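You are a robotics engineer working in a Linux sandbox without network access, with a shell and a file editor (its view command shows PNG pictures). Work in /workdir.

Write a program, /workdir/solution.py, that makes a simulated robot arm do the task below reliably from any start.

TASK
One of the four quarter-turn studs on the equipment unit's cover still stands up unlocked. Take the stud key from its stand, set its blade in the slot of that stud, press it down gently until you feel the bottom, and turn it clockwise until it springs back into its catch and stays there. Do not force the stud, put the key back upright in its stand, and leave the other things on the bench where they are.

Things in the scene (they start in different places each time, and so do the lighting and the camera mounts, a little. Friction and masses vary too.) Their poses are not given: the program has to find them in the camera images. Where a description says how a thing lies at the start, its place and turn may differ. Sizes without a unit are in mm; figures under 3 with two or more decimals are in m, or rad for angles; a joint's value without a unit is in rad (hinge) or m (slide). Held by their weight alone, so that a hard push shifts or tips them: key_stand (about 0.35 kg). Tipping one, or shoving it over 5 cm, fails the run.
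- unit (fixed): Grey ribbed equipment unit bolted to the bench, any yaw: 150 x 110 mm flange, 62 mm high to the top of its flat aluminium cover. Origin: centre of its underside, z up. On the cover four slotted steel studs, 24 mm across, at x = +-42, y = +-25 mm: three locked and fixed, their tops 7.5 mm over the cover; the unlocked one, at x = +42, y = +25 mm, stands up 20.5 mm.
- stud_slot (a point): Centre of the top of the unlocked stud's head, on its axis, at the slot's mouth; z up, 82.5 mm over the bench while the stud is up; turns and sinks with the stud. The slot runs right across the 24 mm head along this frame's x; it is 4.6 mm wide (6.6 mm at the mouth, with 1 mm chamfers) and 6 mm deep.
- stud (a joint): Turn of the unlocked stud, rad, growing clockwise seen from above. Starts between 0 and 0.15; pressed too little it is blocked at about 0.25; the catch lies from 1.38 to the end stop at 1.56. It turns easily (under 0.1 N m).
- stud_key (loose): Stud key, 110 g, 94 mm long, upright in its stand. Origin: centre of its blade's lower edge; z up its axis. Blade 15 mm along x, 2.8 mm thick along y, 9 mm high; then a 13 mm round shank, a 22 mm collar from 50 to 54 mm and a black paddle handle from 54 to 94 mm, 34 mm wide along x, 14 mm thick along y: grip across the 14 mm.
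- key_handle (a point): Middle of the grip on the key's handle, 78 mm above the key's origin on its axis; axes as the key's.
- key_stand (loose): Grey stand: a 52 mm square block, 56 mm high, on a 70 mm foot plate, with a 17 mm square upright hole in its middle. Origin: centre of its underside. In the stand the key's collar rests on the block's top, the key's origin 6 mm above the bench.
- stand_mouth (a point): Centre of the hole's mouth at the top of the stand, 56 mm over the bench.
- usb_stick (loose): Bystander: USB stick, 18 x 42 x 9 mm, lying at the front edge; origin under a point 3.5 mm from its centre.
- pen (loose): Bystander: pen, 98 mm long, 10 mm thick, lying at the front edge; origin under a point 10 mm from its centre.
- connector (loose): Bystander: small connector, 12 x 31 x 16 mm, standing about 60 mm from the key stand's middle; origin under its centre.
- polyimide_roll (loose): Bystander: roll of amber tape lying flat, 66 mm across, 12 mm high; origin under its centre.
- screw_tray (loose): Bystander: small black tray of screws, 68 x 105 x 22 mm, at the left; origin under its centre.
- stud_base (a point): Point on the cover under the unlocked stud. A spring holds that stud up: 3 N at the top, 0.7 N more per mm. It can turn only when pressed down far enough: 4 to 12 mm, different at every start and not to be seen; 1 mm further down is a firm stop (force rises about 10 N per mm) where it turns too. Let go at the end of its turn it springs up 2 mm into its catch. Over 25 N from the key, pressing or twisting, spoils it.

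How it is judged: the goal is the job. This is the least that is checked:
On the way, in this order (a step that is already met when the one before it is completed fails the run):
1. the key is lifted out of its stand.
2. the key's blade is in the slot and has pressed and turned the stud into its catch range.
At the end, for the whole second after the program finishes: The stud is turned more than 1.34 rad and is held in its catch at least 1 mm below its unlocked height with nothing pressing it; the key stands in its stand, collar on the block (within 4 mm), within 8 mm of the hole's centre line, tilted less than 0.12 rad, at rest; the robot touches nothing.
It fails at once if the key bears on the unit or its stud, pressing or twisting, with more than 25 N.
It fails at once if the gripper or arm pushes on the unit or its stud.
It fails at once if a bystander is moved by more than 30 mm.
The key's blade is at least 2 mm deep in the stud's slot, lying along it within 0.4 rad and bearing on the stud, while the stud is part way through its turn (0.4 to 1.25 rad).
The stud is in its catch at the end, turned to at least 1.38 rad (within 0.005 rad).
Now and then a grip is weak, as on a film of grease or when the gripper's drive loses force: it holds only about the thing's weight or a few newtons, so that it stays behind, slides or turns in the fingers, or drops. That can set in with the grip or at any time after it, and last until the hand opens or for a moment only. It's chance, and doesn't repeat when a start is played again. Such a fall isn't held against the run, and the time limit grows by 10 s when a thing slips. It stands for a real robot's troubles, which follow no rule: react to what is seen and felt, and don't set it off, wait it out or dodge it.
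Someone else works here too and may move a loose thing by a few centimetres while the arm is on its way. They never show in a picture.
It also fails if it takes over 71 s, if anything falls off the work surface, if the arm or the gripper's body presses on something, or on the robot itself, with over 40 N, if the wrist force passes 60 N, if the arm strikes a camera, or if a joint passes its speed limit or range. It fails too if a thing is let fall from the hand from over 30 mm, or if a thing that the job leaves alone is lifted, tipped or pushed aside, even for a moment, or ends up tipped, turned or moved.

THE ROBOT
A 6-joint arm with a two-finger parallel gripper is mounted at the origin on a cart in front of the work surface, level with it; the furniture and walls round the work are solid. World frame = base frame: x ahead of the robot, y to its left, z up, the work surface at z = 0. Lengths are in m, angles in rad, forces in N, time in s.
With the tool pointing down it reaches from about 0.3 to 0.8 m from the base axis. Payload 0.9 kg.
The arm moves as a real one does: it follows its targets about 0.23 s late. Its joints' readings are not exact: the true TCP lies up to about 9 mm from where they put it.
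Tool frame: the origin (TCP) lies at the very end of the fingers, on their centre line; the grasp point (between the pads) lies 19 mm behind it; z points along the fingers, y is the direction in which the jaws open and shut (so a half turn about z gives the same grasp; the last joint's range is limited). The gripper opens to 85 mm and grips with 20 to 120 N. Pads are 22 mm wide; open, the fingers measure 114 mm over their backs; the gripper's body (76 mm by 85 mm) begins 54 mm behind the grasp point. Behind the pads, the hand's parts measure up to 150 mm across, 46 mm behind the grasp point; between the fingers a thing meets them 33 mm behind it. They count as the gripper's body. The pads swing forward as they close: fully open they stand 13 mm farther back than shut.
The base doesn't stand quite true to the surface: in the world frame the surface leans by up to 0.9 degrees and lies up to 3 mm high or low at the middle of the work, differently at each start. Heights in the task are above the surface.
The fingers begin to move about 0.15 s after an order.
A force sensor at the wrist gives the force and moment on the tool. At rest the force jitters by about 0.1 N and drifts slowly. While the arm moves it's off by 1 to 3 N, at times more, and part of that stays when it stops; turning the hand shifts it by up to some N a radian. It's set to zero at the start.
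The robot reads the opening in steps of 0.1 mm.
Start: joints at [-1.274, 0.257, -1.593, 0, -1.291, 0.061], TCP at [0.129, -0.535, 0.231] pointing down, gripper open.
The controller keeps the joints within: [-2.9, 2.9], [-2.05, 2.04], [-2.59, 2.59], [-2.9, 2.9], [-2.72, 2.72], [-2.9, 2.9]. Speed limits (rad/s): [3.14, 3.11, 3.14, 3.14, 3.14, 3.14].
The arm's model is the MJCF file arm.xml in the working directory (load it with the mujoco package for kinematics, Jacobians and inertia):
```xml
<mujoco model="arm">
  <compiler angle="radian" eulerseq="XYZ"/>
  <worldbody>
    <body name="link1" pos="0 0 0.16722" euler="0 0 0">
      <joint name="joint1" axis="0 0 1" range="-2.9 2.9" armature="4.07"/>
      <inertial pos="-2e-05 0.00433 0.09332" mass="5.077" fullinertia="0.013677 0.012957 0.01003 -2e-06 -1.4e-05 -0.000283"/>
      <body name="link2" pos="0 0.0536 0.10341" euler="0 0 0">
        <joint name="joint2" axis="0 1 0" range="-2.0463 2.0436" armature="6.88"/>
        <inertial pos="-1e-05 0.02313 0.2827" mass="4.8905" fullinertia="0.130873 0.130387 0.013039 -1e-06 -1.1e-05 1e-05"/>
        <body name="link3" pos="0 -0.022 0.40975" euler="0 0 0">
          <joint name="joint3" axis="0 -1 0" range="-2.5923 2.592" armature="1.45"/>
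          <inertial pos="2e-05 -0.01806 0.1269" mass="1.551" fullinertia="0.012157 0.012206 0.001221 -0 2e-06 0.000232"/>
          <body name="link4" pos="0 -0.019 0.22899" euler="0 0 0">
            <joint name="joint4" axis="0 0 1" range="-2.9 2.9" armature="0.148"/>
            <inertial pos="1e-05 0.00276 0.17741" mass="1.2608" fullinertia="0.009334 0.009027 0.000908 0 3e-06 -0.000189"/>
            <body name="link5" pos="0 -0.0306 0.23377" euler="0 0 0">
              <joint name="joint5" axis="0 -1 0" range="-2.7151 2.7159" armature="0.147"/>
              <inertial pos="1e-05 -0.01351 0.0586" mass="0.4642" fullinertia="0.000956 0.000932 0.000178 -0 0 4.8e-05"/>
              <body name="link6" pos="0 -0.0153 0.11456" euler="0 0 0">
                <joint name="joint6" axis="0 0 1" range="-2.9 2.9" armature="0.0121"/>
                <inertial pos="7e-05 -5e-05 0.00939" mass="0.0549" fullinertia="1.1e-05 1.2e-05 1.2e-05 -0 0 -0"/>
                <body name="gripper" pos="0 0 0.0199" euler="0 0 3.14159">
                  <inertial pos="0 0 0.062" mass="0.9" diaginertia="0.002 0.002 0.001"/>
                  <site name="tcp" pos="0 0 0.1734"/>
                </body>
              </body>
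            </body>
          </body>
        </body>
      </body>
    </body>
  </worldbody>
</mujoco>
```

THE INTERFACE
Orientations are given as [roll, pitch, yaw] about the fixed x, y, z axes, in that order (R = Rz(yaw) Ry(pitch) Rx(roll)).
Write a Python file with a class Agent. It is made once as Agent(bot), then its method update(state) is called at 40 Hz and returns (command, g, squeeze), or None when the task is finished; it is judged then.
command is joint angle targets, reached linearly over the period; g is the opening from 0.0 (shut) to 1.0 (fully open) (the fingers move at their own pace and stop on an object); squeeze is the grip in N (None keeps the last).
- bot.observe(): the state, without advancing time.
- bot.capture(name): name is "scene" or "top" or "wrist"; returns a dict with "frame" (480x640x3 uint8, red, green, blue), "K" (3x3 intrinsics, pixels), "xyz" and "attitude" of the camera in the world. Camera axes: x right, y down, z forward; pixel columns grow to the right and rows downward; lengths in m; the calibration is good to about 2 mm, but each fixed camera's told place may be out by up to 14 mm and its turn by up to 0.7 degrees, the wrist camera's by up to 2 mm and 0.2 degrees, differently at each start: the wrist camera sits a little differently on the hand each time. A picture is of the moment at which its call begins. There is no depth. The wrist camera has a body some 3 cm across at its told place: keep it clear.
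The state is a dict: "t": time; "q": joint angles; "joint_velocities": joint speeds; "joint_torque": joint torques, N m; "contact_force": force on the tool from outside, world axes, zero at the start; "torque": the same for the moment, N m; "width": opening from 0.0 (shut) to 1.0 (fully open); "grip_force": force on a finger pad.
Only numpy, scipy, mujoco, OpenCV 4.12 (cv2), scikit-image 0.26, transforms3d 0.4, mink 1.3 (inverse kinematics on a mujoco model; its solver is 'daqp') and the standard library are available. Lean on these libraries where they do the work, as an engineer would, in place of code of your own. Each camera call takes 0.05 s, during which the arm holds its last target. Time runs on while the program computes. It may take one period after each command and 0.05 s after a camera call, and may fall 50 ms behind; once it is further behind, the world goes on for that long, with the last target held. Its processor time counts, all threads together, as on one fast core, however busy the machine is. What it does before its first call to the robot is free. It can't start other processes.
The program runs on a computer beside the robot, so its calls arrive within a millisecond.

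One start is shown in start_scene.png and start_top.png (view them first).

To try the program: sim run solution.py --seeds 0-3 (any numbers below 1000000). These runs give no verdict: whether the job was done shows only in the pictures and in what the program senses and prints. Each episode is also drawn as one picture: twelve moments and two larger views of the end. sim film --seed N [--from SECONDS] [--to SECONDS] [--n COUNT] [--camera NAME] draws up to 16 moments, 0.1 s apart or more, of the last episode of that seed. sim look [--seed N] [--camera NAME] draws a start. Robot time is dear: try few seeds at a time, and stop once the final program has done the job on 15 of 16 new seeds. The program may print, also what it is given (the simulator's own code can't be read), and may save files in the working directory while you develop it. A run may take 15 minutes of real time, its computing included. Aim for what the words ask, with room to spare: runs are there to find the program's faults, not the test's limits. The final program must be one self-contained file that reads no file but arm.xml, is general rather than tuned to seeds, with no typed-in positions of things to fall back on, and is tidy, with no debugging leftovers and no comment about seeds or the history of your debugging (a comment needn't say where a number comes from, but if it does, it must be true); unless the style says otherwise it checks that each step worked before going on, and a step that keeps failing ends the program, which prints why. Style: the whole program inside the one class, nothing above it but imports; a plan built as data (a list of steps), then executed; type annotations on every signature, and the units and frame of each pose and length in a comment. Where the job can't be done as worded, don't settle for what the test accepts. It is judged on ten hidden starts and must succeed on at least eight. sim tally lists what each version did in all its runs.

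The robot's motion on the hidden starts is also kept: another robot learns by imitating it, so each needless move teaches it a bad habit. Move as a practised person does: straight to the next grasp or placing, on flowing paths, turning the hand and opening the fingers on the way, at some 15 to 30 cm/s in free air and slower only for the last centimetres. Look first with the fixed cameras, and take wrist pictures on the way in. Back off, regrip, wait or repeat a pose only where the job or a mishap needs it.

View /workdir/start_scene.png

View /workdir/start_top.png

```bash
cd /workdir; ls -la; cat arm.xml | head -5; sim --help; nproc; python -V
```

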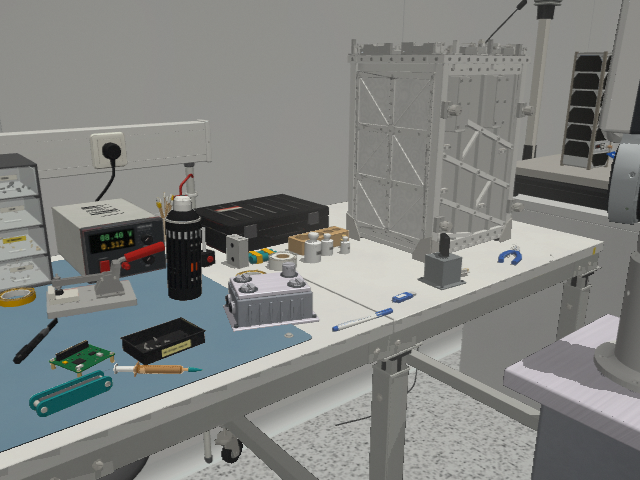

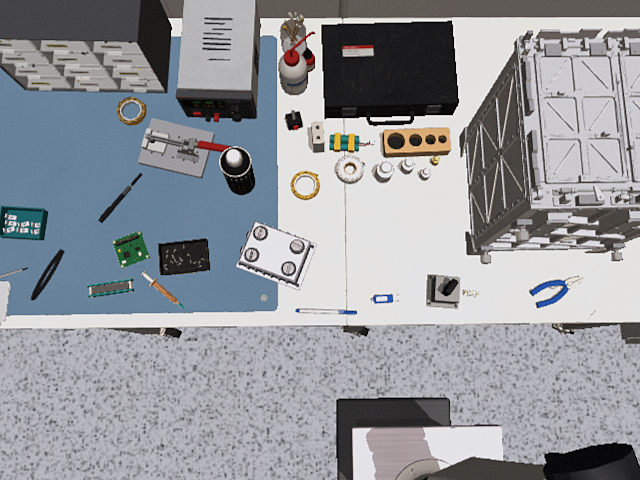

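```text
total 956
drwxr-xr-x  3 agent agent   4096 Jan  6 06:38 .
drwxr-xr-x 23 root  root    4096 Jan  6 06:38 ..
-rw-r--r--  1 agent agent   2078 Jan  1  1970 arm.xml
drwxr-xr-x  2 agent agent   4096 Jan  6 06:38 pics
-rw-r--r--  1 agent agent 416697 Jan  1  1970 start_scene.png
-rw-r--r--  1 agent agent 541692 Jan  1  1970 start_top.png
<mujoco model="arm">
  <compiler angle="radian" eulerseq="XYZ"/>
  <worldbody>
    <body name="link1" pos="0 0 0.16722" euler="0 0 0">
      <joint name="joint1" axis="0 0 1" range="-2.9 2.9" armature="4.07"/>
usage: sim [-h] {run,look,film,tally} ...

positional arguments:
  {run,look,film,tally}

options:
  -h, --help            show this help message and exit
4
Python 3.13.15
```

```bash
cd /workdir; for c in run look film tally; do sim $c --help; done; ls pics; sim tally; pip list 2>/dev/null
```

```bash
cd /workdir; for s in 1 2 3; do sim look --seed $s; done; sim look --seed 1 --camera wrist; ls pics
```

```text
usage: sim run [-h] [--seeds SEEDS] [--film] program

positional arguments:
  program

options:
  -h, --help     show this help message and exit
  --seeds SEEDS
  --film
usage: sim look [-h] [--seed SEED] [--camera CAMERA]

options:
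  -h, --help       show this help message and exit
  --seed SEED
  --camera CAMERA
usage: sim film [-h] [--seed SEED] [--from START] [--to STOP] [--n N]
                [--camera CAMERA]

options:
  -h, --help       show this help message and exit
  --seed SEED
  --from START
  --to STOP
  --n N
  --camera CAMERA
usage: sim tally [-h] [program]

positional arguments:
  program

options:
  -h, --help  show this help message and exit
no runs yet
```

```text
picture: /workdir/pics/look_1.png
picture: /workdir/pics/look_2.png
picture: /workdir/pics/look_3.png
picture: /workdir/pics/look_4.png
look_1.png
look_2.png
look_3.png
look_4.png
```

View /workdir/pics/look_1.png

View /workdir/pics/look_2.png

View /workdir/pics/look_4.png

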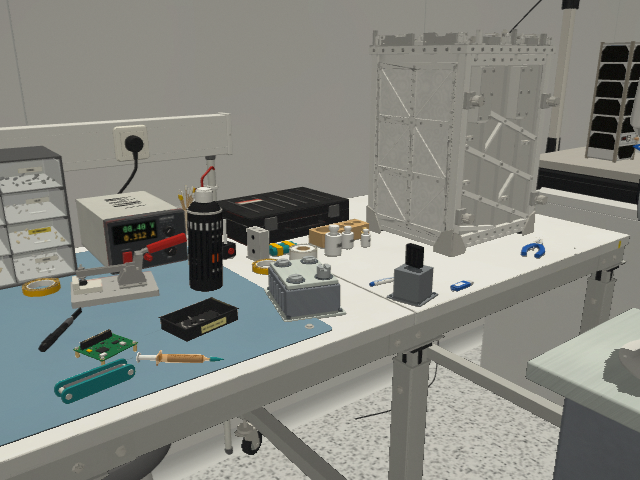

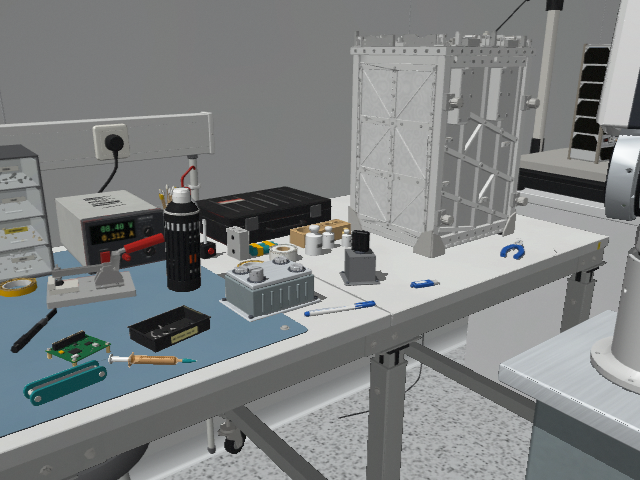

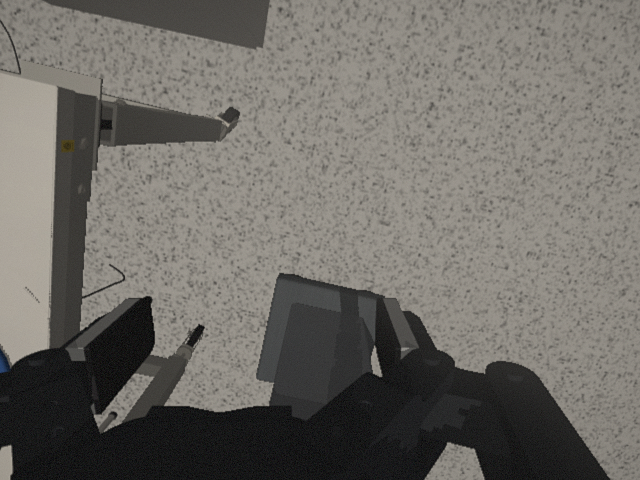

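```bash
cd /workdir; mkdir -p dev data; cat > dev/grab.py <<'E'
import numpy as np, pickle, os, time
class Agent:
    def __init__(s, bot):
        s.bot=bot
    def update(s, st):
        d={n:s.bot.capture(n) for n in ("scene","top","wrist")}
        d['st']=st
        n=len([f for f in os.listdir('/workdir/data') if f.startswith('g')])
        pickle.dump(d,open(f'/workdir/data/g{time.time_ns()}.pkl','wb'))
        np.set_printoptions(precision=4,suppress=True)
        for k in ("scene","top","wrist"): print(k,d[k]['xyz'],d[k]['attitude'],np.array(d[k]['K']).ravel())
        print(st)
        return None
E
sim run dev/grab.py --seeds 0-7; ls data pics
```

```text
seed 0: ran (1.45 s)
  peaks (forces smoothed over 0.04 s; joint_speed as a share of its limit): {'wrist_N': 0.07, 'joint_speed': 0.0}
  printed:
    scene [-0.2819  0.8204  0.4251] [-1.9004  0.0343 -2.2565] [579.8287   0.     321.6207   0.     579.8287 249.4944   0.       0.
       1.    ]
    top [0.3167 0.2099 1.3757] [-2.9555  0.0066 -1.5739] [621.7537   0.     331.773    0.     621.7537 239.908    0.       0.
       1.    ]
    wrist [ 0.1223 -0.6046  0.374 ] [ 2.8752  0.0011 -2.9056] [370.0314   0.     322.6285   0.     370.0314 239.2416   0.       0.
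       1.    ]
    {'t': 0.0, 'q': array([-1.2744,  0.2577, -1.5939,  0.0001, -1.2911,  0.0606]), 'joint_velocities': array([ 0.0013, -0.0006, -0.0026, -0.0011, -0.0023, -0.0003]), 'joint_torque': array([ -0.0598, -26.1192,  16.7271,  -0.5808,  -0.0099,   0.0046]), 'contact_force': array([0., 0., 0.]), 'torque': array([-0.    , -0.0004,  0.0003]), 'grip_force': 0.0, 'width': 1.0000819672131147}
seed 1: ran (1.45 s)
  peaks (forces smoothed over 0.04 s; joint_speed as a share of its limit): {'wrist_N': 0.02, 'joint_speed': 0.0}
  printed:
    scene [-0.2572  0.845   0.4214] [-1.9025  0.0002 -2.2186] [579.8287   0.     321.6207   0.     579.8287 249.4944   0.       0.
       1.    ]
    top [0.3232 0.2149 1.3647] [-2.9914  0.0006 -1.5896] [621.7537   0.     331.773    0.     621.7537 239.908    0.       0.
       1.    ]
    wrist [ 0.1223 -0.6046  0.374 ] [ 2.8751  0.0011 -2.9056] [370.0314   0.     322.6285   0.     370.0314 239.2416   0.       0.
       1.    ]
    {'t': 0.0, 'q': array([-1.2744,  0.2577, -1.594 ,  0.0001, -1.2911,  0.0606]), 'joint_velocities': array([-0.0005,  0.0005, -0.0019, -0.0003,  0.0027,  0.0022]), 'joint_torque': array([  0.2584, -26.2902,  12.839 ,  -0.5509,  -0.0081,   0.0105]), 'contact_force': array([0., 0., 0.]), 'torque': array([0.0051, 0.0034, 0.0019]), 'grip_force': 0.0, 'width': 1.0000819672131147}
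seed 2: ran (1.45 s)
  peaks (forces smoothed over 0.04 s; joint_speed as a share of its limit): {'wrist_N': 0.02, 'joint_speed': 0.0}
  printed:
    scene [-0.2903  0.8257  0.4214] [-1.9056  0.0128 -2.2308] [579.8287   0.     321.6207   0.     579.8287 249.4944   0.       0.
       1.    ]
    top [0.2958 0.1878 1.3985] [-2.9538  0.0207 -1.601 ] [621.7537   0.     331.773    0.     621.7537 239.908    0.       0.
       1.    ]
    wrist [ 0.1223 -0.6046  0.374 ] [ 2.8751  0.0011 -2.9056] [370.0314   0.     322.6285   0.     370.0314 239.2416   0.       0.
       1.    ]
    {'t': 0.0, 'q': array([-1.2744,  0.2577, -1.594 ,  0.0001, -1.2911,  0.0606]), 'joint_velocities': array([-0.0007, -0.0011,  0.0016,  0.0012,  0.0017, -0.002 ]), 'joint_torque': array([ -0.1364, -20.4818,  12.8685,  -0.5877,  -0.0066,  -0.0081]), 'contact_force': array([0., 0., 0.]), 'torque': array([-0.0001,  0.0007,  0.0006]), 'grip_force': 0.0, 'width': 1.0000819672131147}
seed 3: ran (1.45 s)
  peaks (forces smoothed over 0.04 s; joint_speed as a share of its limit): {'wrist_N': 0.07, 'joint_speed': 0.0}
  printed:
    scene [-0.2832  0.8418  0.4106] [-1.8758 -0.0117 -2.2119] [579.8287   0.     321.6207   0.     579.8287 249.4944   0.       0.
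       1.    ]
    top [0.2931 0.1965 1.387 ] [-2.9573  0.0049 -1.5828] [621.7537   0.     331.773    0.     621.7537 239.908    0.       0.
       1.    ]
    wrist [ 0.1223 -0.6046  0.374 ] [ 2.8752  0.0011 -2.9056] [370.0314   0.     322.6285   0.     370.0314 239.2416   0.       0.
       1.    ]
    {'t': 0.0, 'q': array([-1.2744,  0.2577, -1.594 ,  0.0001, -1.2911,  0.0606]), 'joint_velocities': array([-0.0011,  0.0013,  0.0006,  0.0018,  0.0002, -0.0014]), 'joint_torque': array([ -0.3155, -20.7172,  16.6737,  -0.5926,  -0.0198,  -0.0016]), 'contact_force': array([0., 0., 0.]), 'torque': array([-0.004 ,  0.0006,  0.003 ]), 'grip_force': 0.0, 'width': 1.0000819672131147}
seed 4: ran (1.45 s)
  peaks (forces smoothed over 0.04 s; joint_speed as a share of its limit): {'wrist_N': 0.07, 'joint_speed': 0.0}
  printed:
    scene [-0.2675  0.8531  0.4493] [-1.9169 -0.0175 -2.2323] [579.8287   0.     321.6207   0.     579.8287 249.4944   0.       0.
       1.    ]
    top [0.322  0.2144 1.3601] [-2.9618 -0.0049 -1.6085] [621.7537   0.     331.773    0.     621.7537 239.908    0.       0.
       1.    ]
    wrist [ 0.1223 -0.6046  0.374 ] [ 2.8752  0.0011 -2.9056] [370.0314   0.     322.6285   0.     370.0314 239.2416   0.       0.
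       1.    ]
    {'t': 0.0, 'q': array([-1.2744,  0.2577, -1.5939,  0.0001, -1.2911,  0.0606]), 'joint_velocities': array([-0.0002,  0.0007, -0.0005, -0.0013, -0.0018,  0.0005]), 'joint_torque': array([  0.2034, -26.393 ,  16.6699,  -0.5536,  -0.0342,  -0.0062]), 'contact_force': array([0., 0., 0.]), 'torque': array([ 0.0007, -0.0013,  0.0062]), 'grip_force': 0.0, 'width': 1.0000819672131147}
seed 5: ran (1.45 s)
  peaks (forces smoothed over 0.04 s; joint_speed as a share of its limit): {'wrist_N': 0.02, 'joint_speed': 0.0}
  printed:
    scene [-0.2711  0.8513  0.4227] [-1.8698  0.0177 -2.2184] [579.8287   0.     321.6207   0.     579.8287 249.4944   0.       0.
       1.    ]
    top [0.2874 0.1916 1.3866] [-2.9467  0.0123 -1.5958] [621.7537   0.     331.773    0.     621.7537 239.908    0.       0.
       1.    ]
    wrist [ 0.1223 -0.6046  0.374 ] [ 2.8751  0.0011 -2.9056] [370.0314   0.     322.6285   0.     370.0314 239.2416   0.       0.
       1.    ]
    {'t': 0.0, 'q': array([-1.2744,  0.2577, -1.594 ,  0.0001, -1.2911,  0.0606]), 'joint_velocities': array([ 0.0009,  0.0029, -0.001 , -0.0023,  0.0009,  0.0001]), 'joint_torque': array([ -0.1036, -20.4352,  12.8715,  -0.5745,  -0.0133,   0.0052]), 'contact_force': array([0., 0., 0.]), 'torque': array([-0.006 , -0.0021, -0.0005]), 'grip_force': 0.0, 'width': 1.0000819672131147}
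seed 6: ran (1.45 s)
  peaks (forces smoothed over 0.04 s; joint_speed as a share of its limit): {'wrist_N': 0.01, 'joint_speed': 0.0}
  printed:
    scene [-0.2576  0.8574  0.454 ] [-1.8978  0.0198 -2.2381] [579.8287   0.     321.6207   0.     579.8287 249.4944   0.       0.
       1.    ]
    top [0.3062 0.1891 1.3991] [-2.971  -0.0006 -1.5441] [621.7537   0.     331.773    0.     621.7537 239.908    0.       0.
       1.    ]
    wrist [ 0.1223 -0.6046  0.374 ] [ 2.8751  0.0011 -2.9056] [370.0314   0.     322.6285   0.     370.0314 239.2416   0.       0.
       1.    ]
    {'t': 0.0, 'q': array([-1.2744,  0.2577, -1.594 ,  0.0001, -1.2911,  0.0606]), 'joint_velocities': array([-0.0015,  0.0023, -0.0001, -0.0016, -0.0013,  0.0007]), 'joint_torque': array([  0.1858, -20.5796,  12.8471,  -0.5433,  -0.0032,   0.0051]), 'contact_force': array([0., 0., 0.]), 'torque': array([ 0.0007, -0.004 ,  0.0028]), 'grip_force': 0.0, 'width': 1.0000819672131147}
seed 7: ran (1.45 s)
  peaks (forces smoothed over 0.04 s; joint_speed as a share of its limit): {'wrist_N': 0.09, 'joint_speed': 0.0}
  printed:
    scene [-0.3009  0.8322  0.4121] [-1.8644  0.0264 -2.23  ] [579.8287   0.     321.6207   0.     579.8287 249.4944   0.       0.
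       1.    ]
    top [0.296  0.2019 1.3605] [-2.957  -0.0126 -1.583 ] [621.7537   0.     331.773    0.     621.7537 239.908    0.       0.
       1.    ]
    wrist [ 0.1223 -0.6046  0.374 ] [ 2.8752  0.0011 -2.9056] [370.0314   0.     322.6285   0.     370.0314 239.2416   0.       0.
       1.    ]
    {'t': 0.0, 'q': array([-1.2744,  0.2577, -1.594 ,  0.0001, -1.2911,  0.0606]), 'joint_velocities': array([-0.001 ,  0.0002,  0.0003,  0.0004,  0.0027, -0.0017]), 'joint_torque': array([ -0.2352, -26.088 ,  16.7268,  -0.571 ,  -0.0134,  -0.0157]), 'contact_force': array([0., 0., 0.]), 'torque': array([ 0.0047, -0.0016, -0.0043]), 'grip_force': 0.0, 'width': 1.0000819672131147}
8 run
data:
g1799217638188184681.pkl
g1799217638468172656.pkl
g1799217638510345758.pkl
g1799217640992337849.pkl
g1799217656656548483.pkl
g1799217659272351700.pkl
g1799217659515904038.pkl
g1799217662083537710.pkl

pics:
look_1.png
look_2.png
look_3.png
look_4.png
```

```bash
cd /workdir; cat > dev/common.py <<'E'
import numpy as np, pickle, glob, cv2, mujoco
from scipy.spatial.transform import Rotation as Rot
np.set_printoptions(precision=4,suppress=True,linewidth=160)
def R_of(c): return Rot.from_euler('xyz',c['attitude']).as_matrix()
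def proj(c,P):
    p=(np.asarray(P)-c['xyz'])@R_of(c); K=np.array(c['K'])
    return p[...,:2]/p[...,2:]*K[0,0]+K[:2,2]
def back(c,uv,z):
    K=np.array(c['K']); d=R_of(c)@np.linalg.solve(K,[uv[0],uv[1],1]); o=np.array(c['xyz'])
    return o+d*(z-o[2])/d[2]
def save(n,im): cv2.imwrite('/workdir/pics/'+n+'.png',im[...,::-1] if im.ndim==3 else im)
def ortho(c,x0,x1,y0,y1,z,res):
    X,Y=np.meshgrid(np.arange(x1,x0,-res),np.arange(y1,y0,-res),indexing='ij')
    uv=proj(c,np.stack([X,Y,X*0+z],-1)).astype(np.float32)
    return cv2.remap(c['frame'],uv[...,0],uv[...,1],cv2.INTER_CUBIC)
m=mujoco.MjModel.from_xml_path('/workdir/arm.xml'); dd=mujoco.MjData(m)
def fk(q):
    dd.qpos[:]=q; mujoco.mj_kinematics(m,dd); return dd.site_xpos[0].copy(), dd.site_xmat[0].reshape(3,3).copy()
E
cat > dev/v1.py <<'E'
from common import *
G=[pickle.load(open(f,'rb')) for f in sorted(glob.glob('/workdir/data/g*'))]
ims=[ortho(g['top'],0.3,0.7,-0.25,0.45,0.06,0.001)[:400,:700] for g in G]
save('a',np.vstack([np.hstack(ims[i:i+2]) for i in range(0,8,2)]))
ims=[cv2.resize(g['scene']['frame'][190:350,190:510],None,fx=2.2,fy=2.2,interpolation=cv2.INTER_CUBIC) for g in G]
save('b',np.vstack([np.hstack(ims[i:i+2]) for i in range(0,8,2)]))
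for g in G:
    p,R=fk(g['st']['q']); c=g['wrist']
    print(p,R.T@(c['xyz']-p)); print(R.T@R_of(c))
print(R)
E
cd dev; python v1.py
```

View /workdir/pics/a.png

View /workdir/pics/b.png

```text
[ 0.1284 -0.5345  0.2307] [ 0.0666  0.0224 -0.1433]
[[ 0.0002 -0.965  -0.2622]
 [ 1.      0.0005 -0.001 ]
 [ 0.0011 -0.2622  0.965 ]]
[ 0.1284 -0.5345  0.2307] [ 0.0666  0.0224 -0.1433]
[[ 0.0002 -0.965  -0.2622]
 [ 1.      0.0005 -0.001 ]
 [ 0.0011 -0.2622  0.965 ]]
[ 0.1284 -0.5345  0.2307] [ 0.0666  0.0224 -0.1433]
[[ 0.0002 -0.965  -0.2622]
 [ 1.      0.0005 -0.001 ]
 [ 0.0011 -0.2622  0.965 ]]
[ 0.1284 -0.5345  0.2307] [ 0.0666  0.0224 -0.1433]
[[ 0.0002 -0.965  -0.2622]
 [ 1.      0.0005 -0.001 ]
 [ 0.0011 -0.2622  0.965 ]]
[ 0.1284 -0.5345  0.2307] [ 0.0666  0.0224 -0.1433]
[[ 0.0002 -0.965  -0.2622]
 [ 1.      0.0005 -0.001 ]
 [ 0.0011 -0.2622  0.965 ]]
[ 0.1284 -0.5345  0.2307] [ 0.0666  0.0224 -0.1433]
[[ 0.0002 -0.965  -0.2622]
 [ 1.      0.0005 -0.001 ]
 [ 0.0011 -0.2622  0.965 ]]
[ 0.1284 -0.5345  0.2307] [ 0.0666  0.0224 -0.1433]
[[ 0.0003 -0.965  -0.2622]
 [ 1.      0.0005 -0.001 ]
 [ 0.0011 -0.2622  0.965 ]]
[ 0.1284 -0.5345  0.2307] [ 0.0666  0.0224 -0.1433]
[[ 0.0002 -0.965  -0.2622]
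 [ 1.      0.0005 -0.001 ]
 [ 0.0011 -0.2622  0.965 ]]
[[ 0.2336 -0.9723 -0.0003]
 [-0.9723 -0.2336  0.0011]
 [-0.0011  0.     -1.    ]]
```

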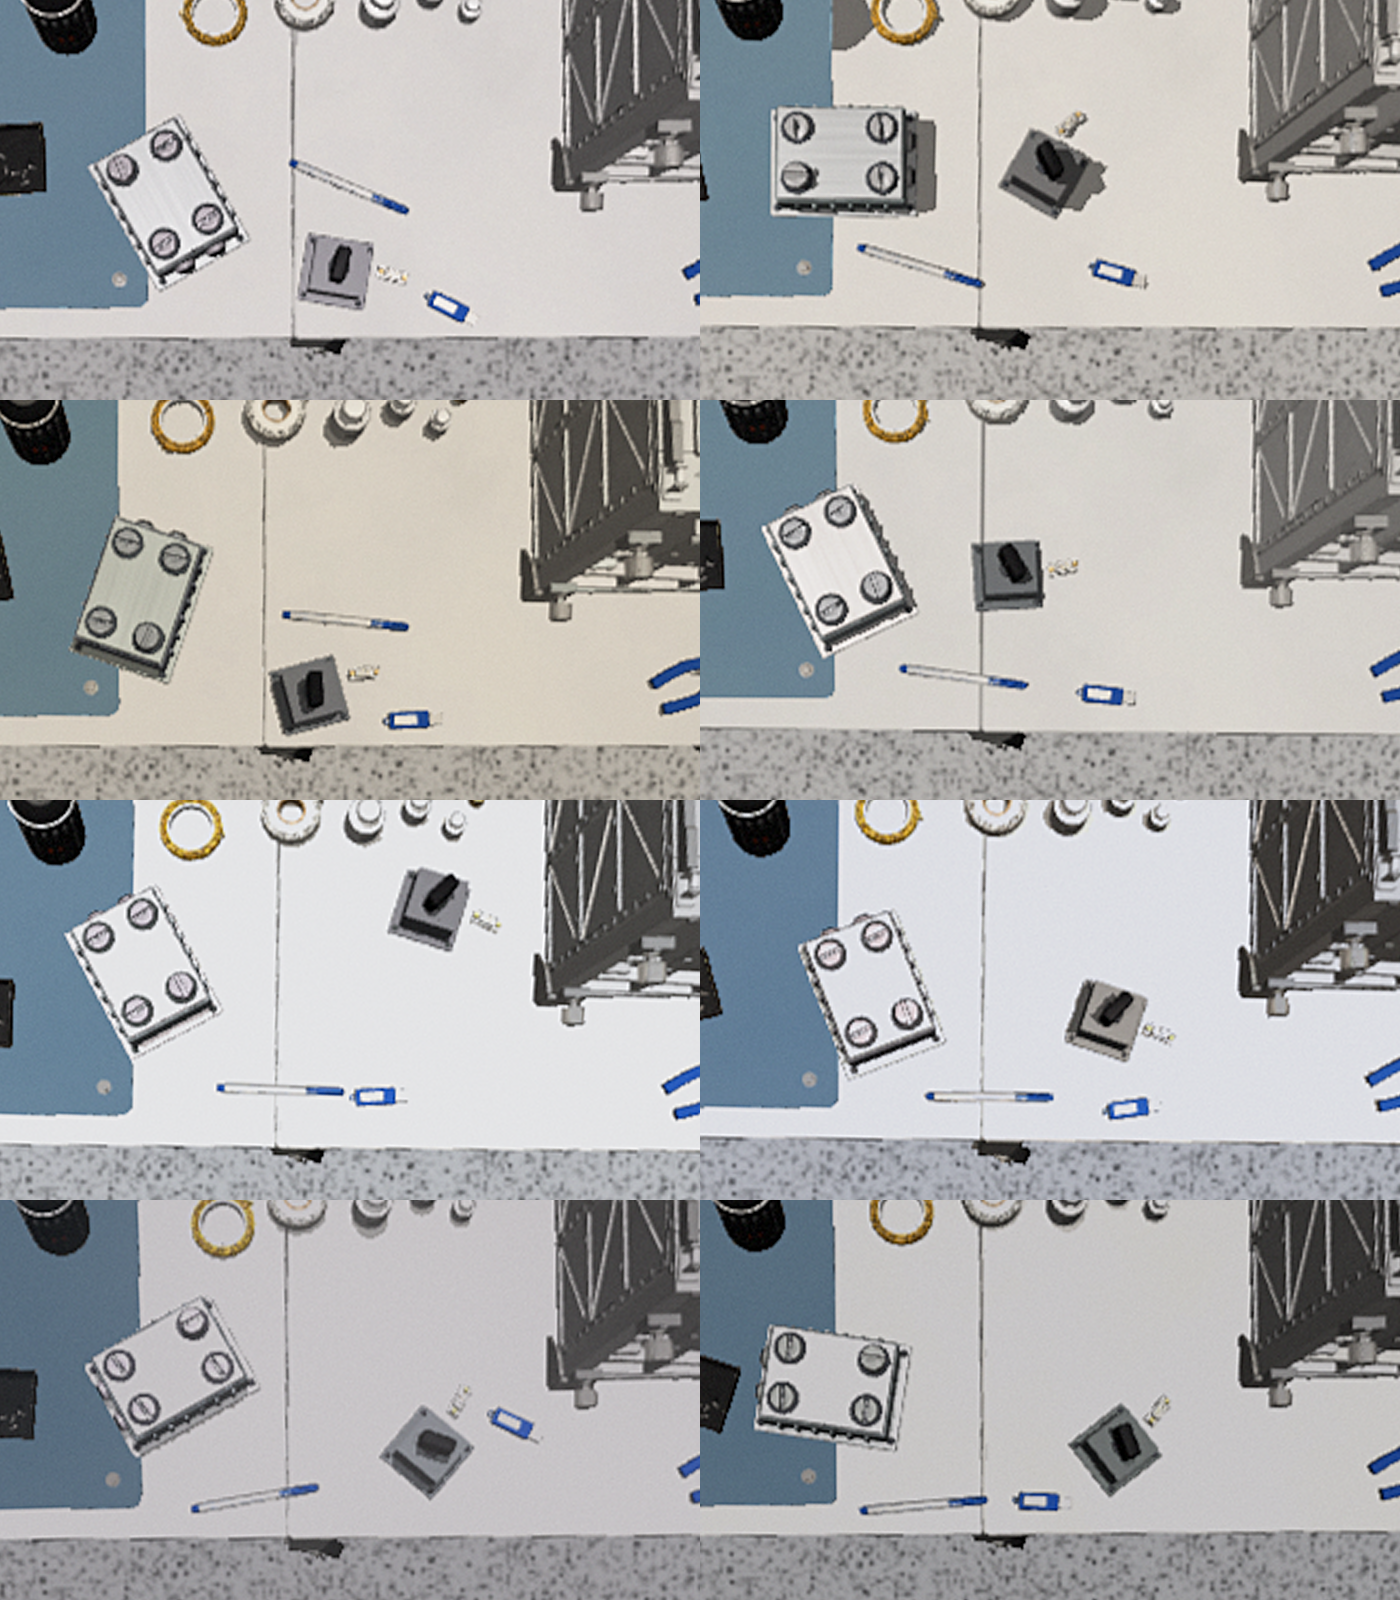

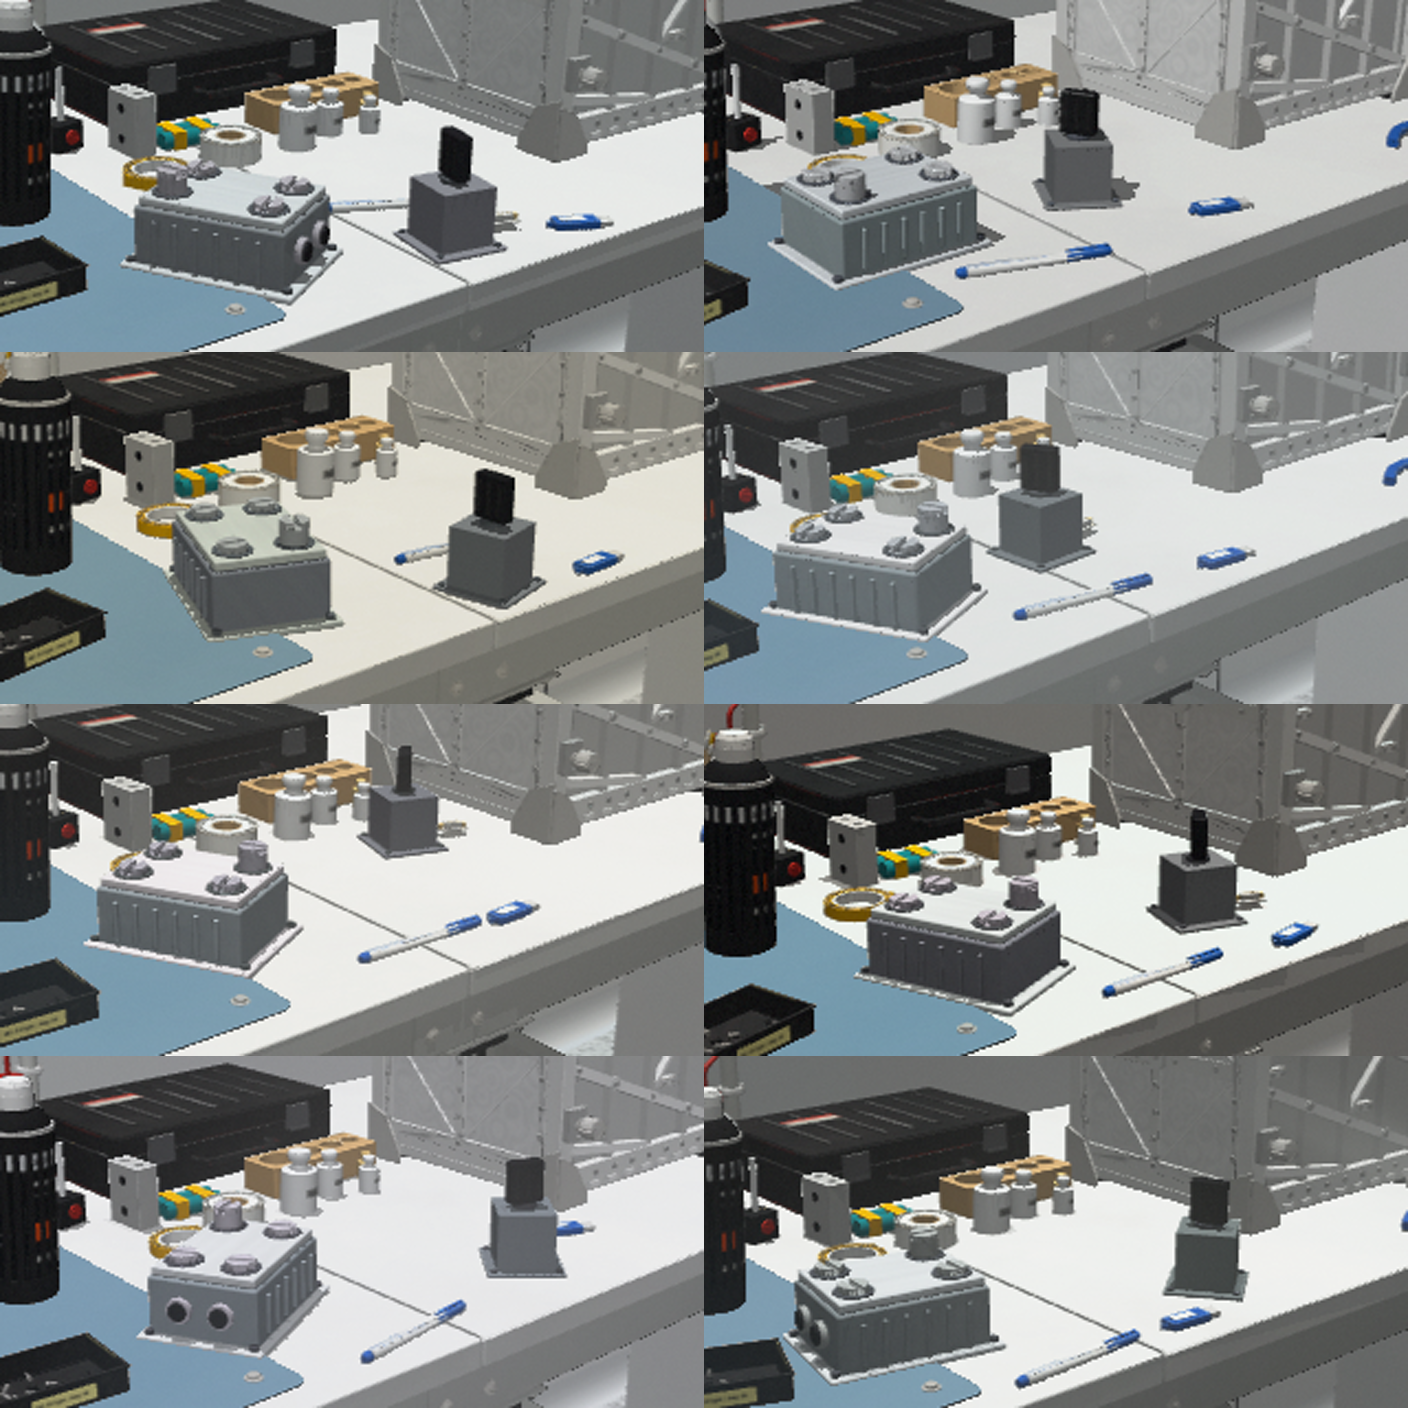

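```bash
cd /workdir/dev; cat > v2.py <<'E'
from common import *
import time
G=[pickle.load(open(f,'rb')) for f in sorted(glob.glob('/workdir/data/g*'))]
g=G[0]
save('a',np.vstack([cv2.resize(g['top']['frame'][:400],None,fx=2,fy=2,interpolation=cv2.INTER_CUBIC),cv2.resize(g['scene']['frame'][:350],None,fx=2,fy=2,interpolation=cv2.INTER_CUBIC)]))
RES=.002
X,Y=np.meshgrid(np.arange(.3,.72,RES),np.arange(-.2,.55,RES),indexing='ij')
def orth(c,z):
    uv=proj(c,np.stack([X,Y,X*0+z],-1)).astype(np.float32)
    return np.log(cv2.remap(cv2.cvtColor(c['frame'],cv2.COLOR_RGB2GRAY),uv[...,0],uv[...,1],cv2.INTER_LINEAR).astype(np.float32)+20)
def ring(im,a,b):
    n=int(b/RES)+1; r=np.hypot(*np.mgrid[-n:n+1,-n:n+1])*RES
    k=((r>=a)&(r<=b)).astype(np.float32); return cv2.filter2D(im,-1,k/k.sum())
for g in G:
    c=g['top']; t=time.time()
    top=ring(orth(c,.056),.017,.024)
    s=np.minimum(ring(orth(c,0.01),.052,.062)-top, top-ring(orth(c,.09),0,.006))
    i=np.unravel_index(s.argmax(),s.shape); s2=s.copy(); s2[np.hypot(X-X[i],Y-Y[i])<.05]=-9; j=np.unravel_index(s2.argmax(),s.shape)
    o=orth(c,.066)
    rim=ring(o,.012,.016)
    r=np.minimum(ring(o,.018,.021)-rim,ring(o,0,.009)-rim+.1)
    best=[]
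    for a in np.arange(0,np.pi,.05):
        R=np.array([[np.cos(a),-np.sin(a)],[np.sin(a),np.cos(a)]])
        L=[np.roll(r,-np.round(R@[sx*.042,sy*.025]/RES).astype(int),(0,1)) for sx in(-1,1) for sy in(-1,1)]
        u=np.mean(L,0)+np.min(L,0); k=np.unravel_index(u.argmax(),u.shape); best.append((u[k],X[k],Y[k],a))
    best=np.array(best); b=best[best[:,0].argmax()]
    print(np.array([X[i],Y[i],s[i],X[j],Y[j],s2[j]]),b,best[np.hypot(best[:,1]-b[1],best[:,2]-b[2])>.02,0].max(),time.time()-t)
E
python v2.py
```

View /workdir/pics/a.png

```text
[0.66   0.384  0.6814 0.426  0.12   0.5751] [1.0382 0.504  0.286  0.5   ] 0.24967128038406372 0.2764320373535156
[0.534  0.106  0.8522 0.676  0.392  0.7144] [1.108 0.546 0.31  1.55 ] 0.336908757686615 0.26752662658691406
[0.414  0.144  0.8218 0.654  0.4    0.6869] [0.9899 0.51   0.312  2.8   ] 0.2585599720478058 0.2613186836242676
[0.52   0.138  0.911  0.672  0.392  0.7006] [1.1159 0.54   0.314  0.45  ] 0.28671911358833313 0.26395082473754883
[0.592  0.024  0.985  0.654  0.384  0.7385] [1.1511 0.538  0.31   0.5   ] 0.3053227663040161 0.2909843921661377
[0.478  0.048  0.9145 0.66   0.386  0.7329] [0.9344 0.516  0.282  0.35  ] 0.3369491398334503 0.2830698490142822
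[0.45   0.02   0.5438 0.66   0.388  0.4286] [0.9341 0.534  0.282  2.1   ] 0.23143163323402405 0.28163719177246094
[0.454  0.034  0.9899 0.664  0.394  0.6814] [1.1336 0.52   0.322  1.4   ] 0.31642523407936096 0.2530083656311035
```

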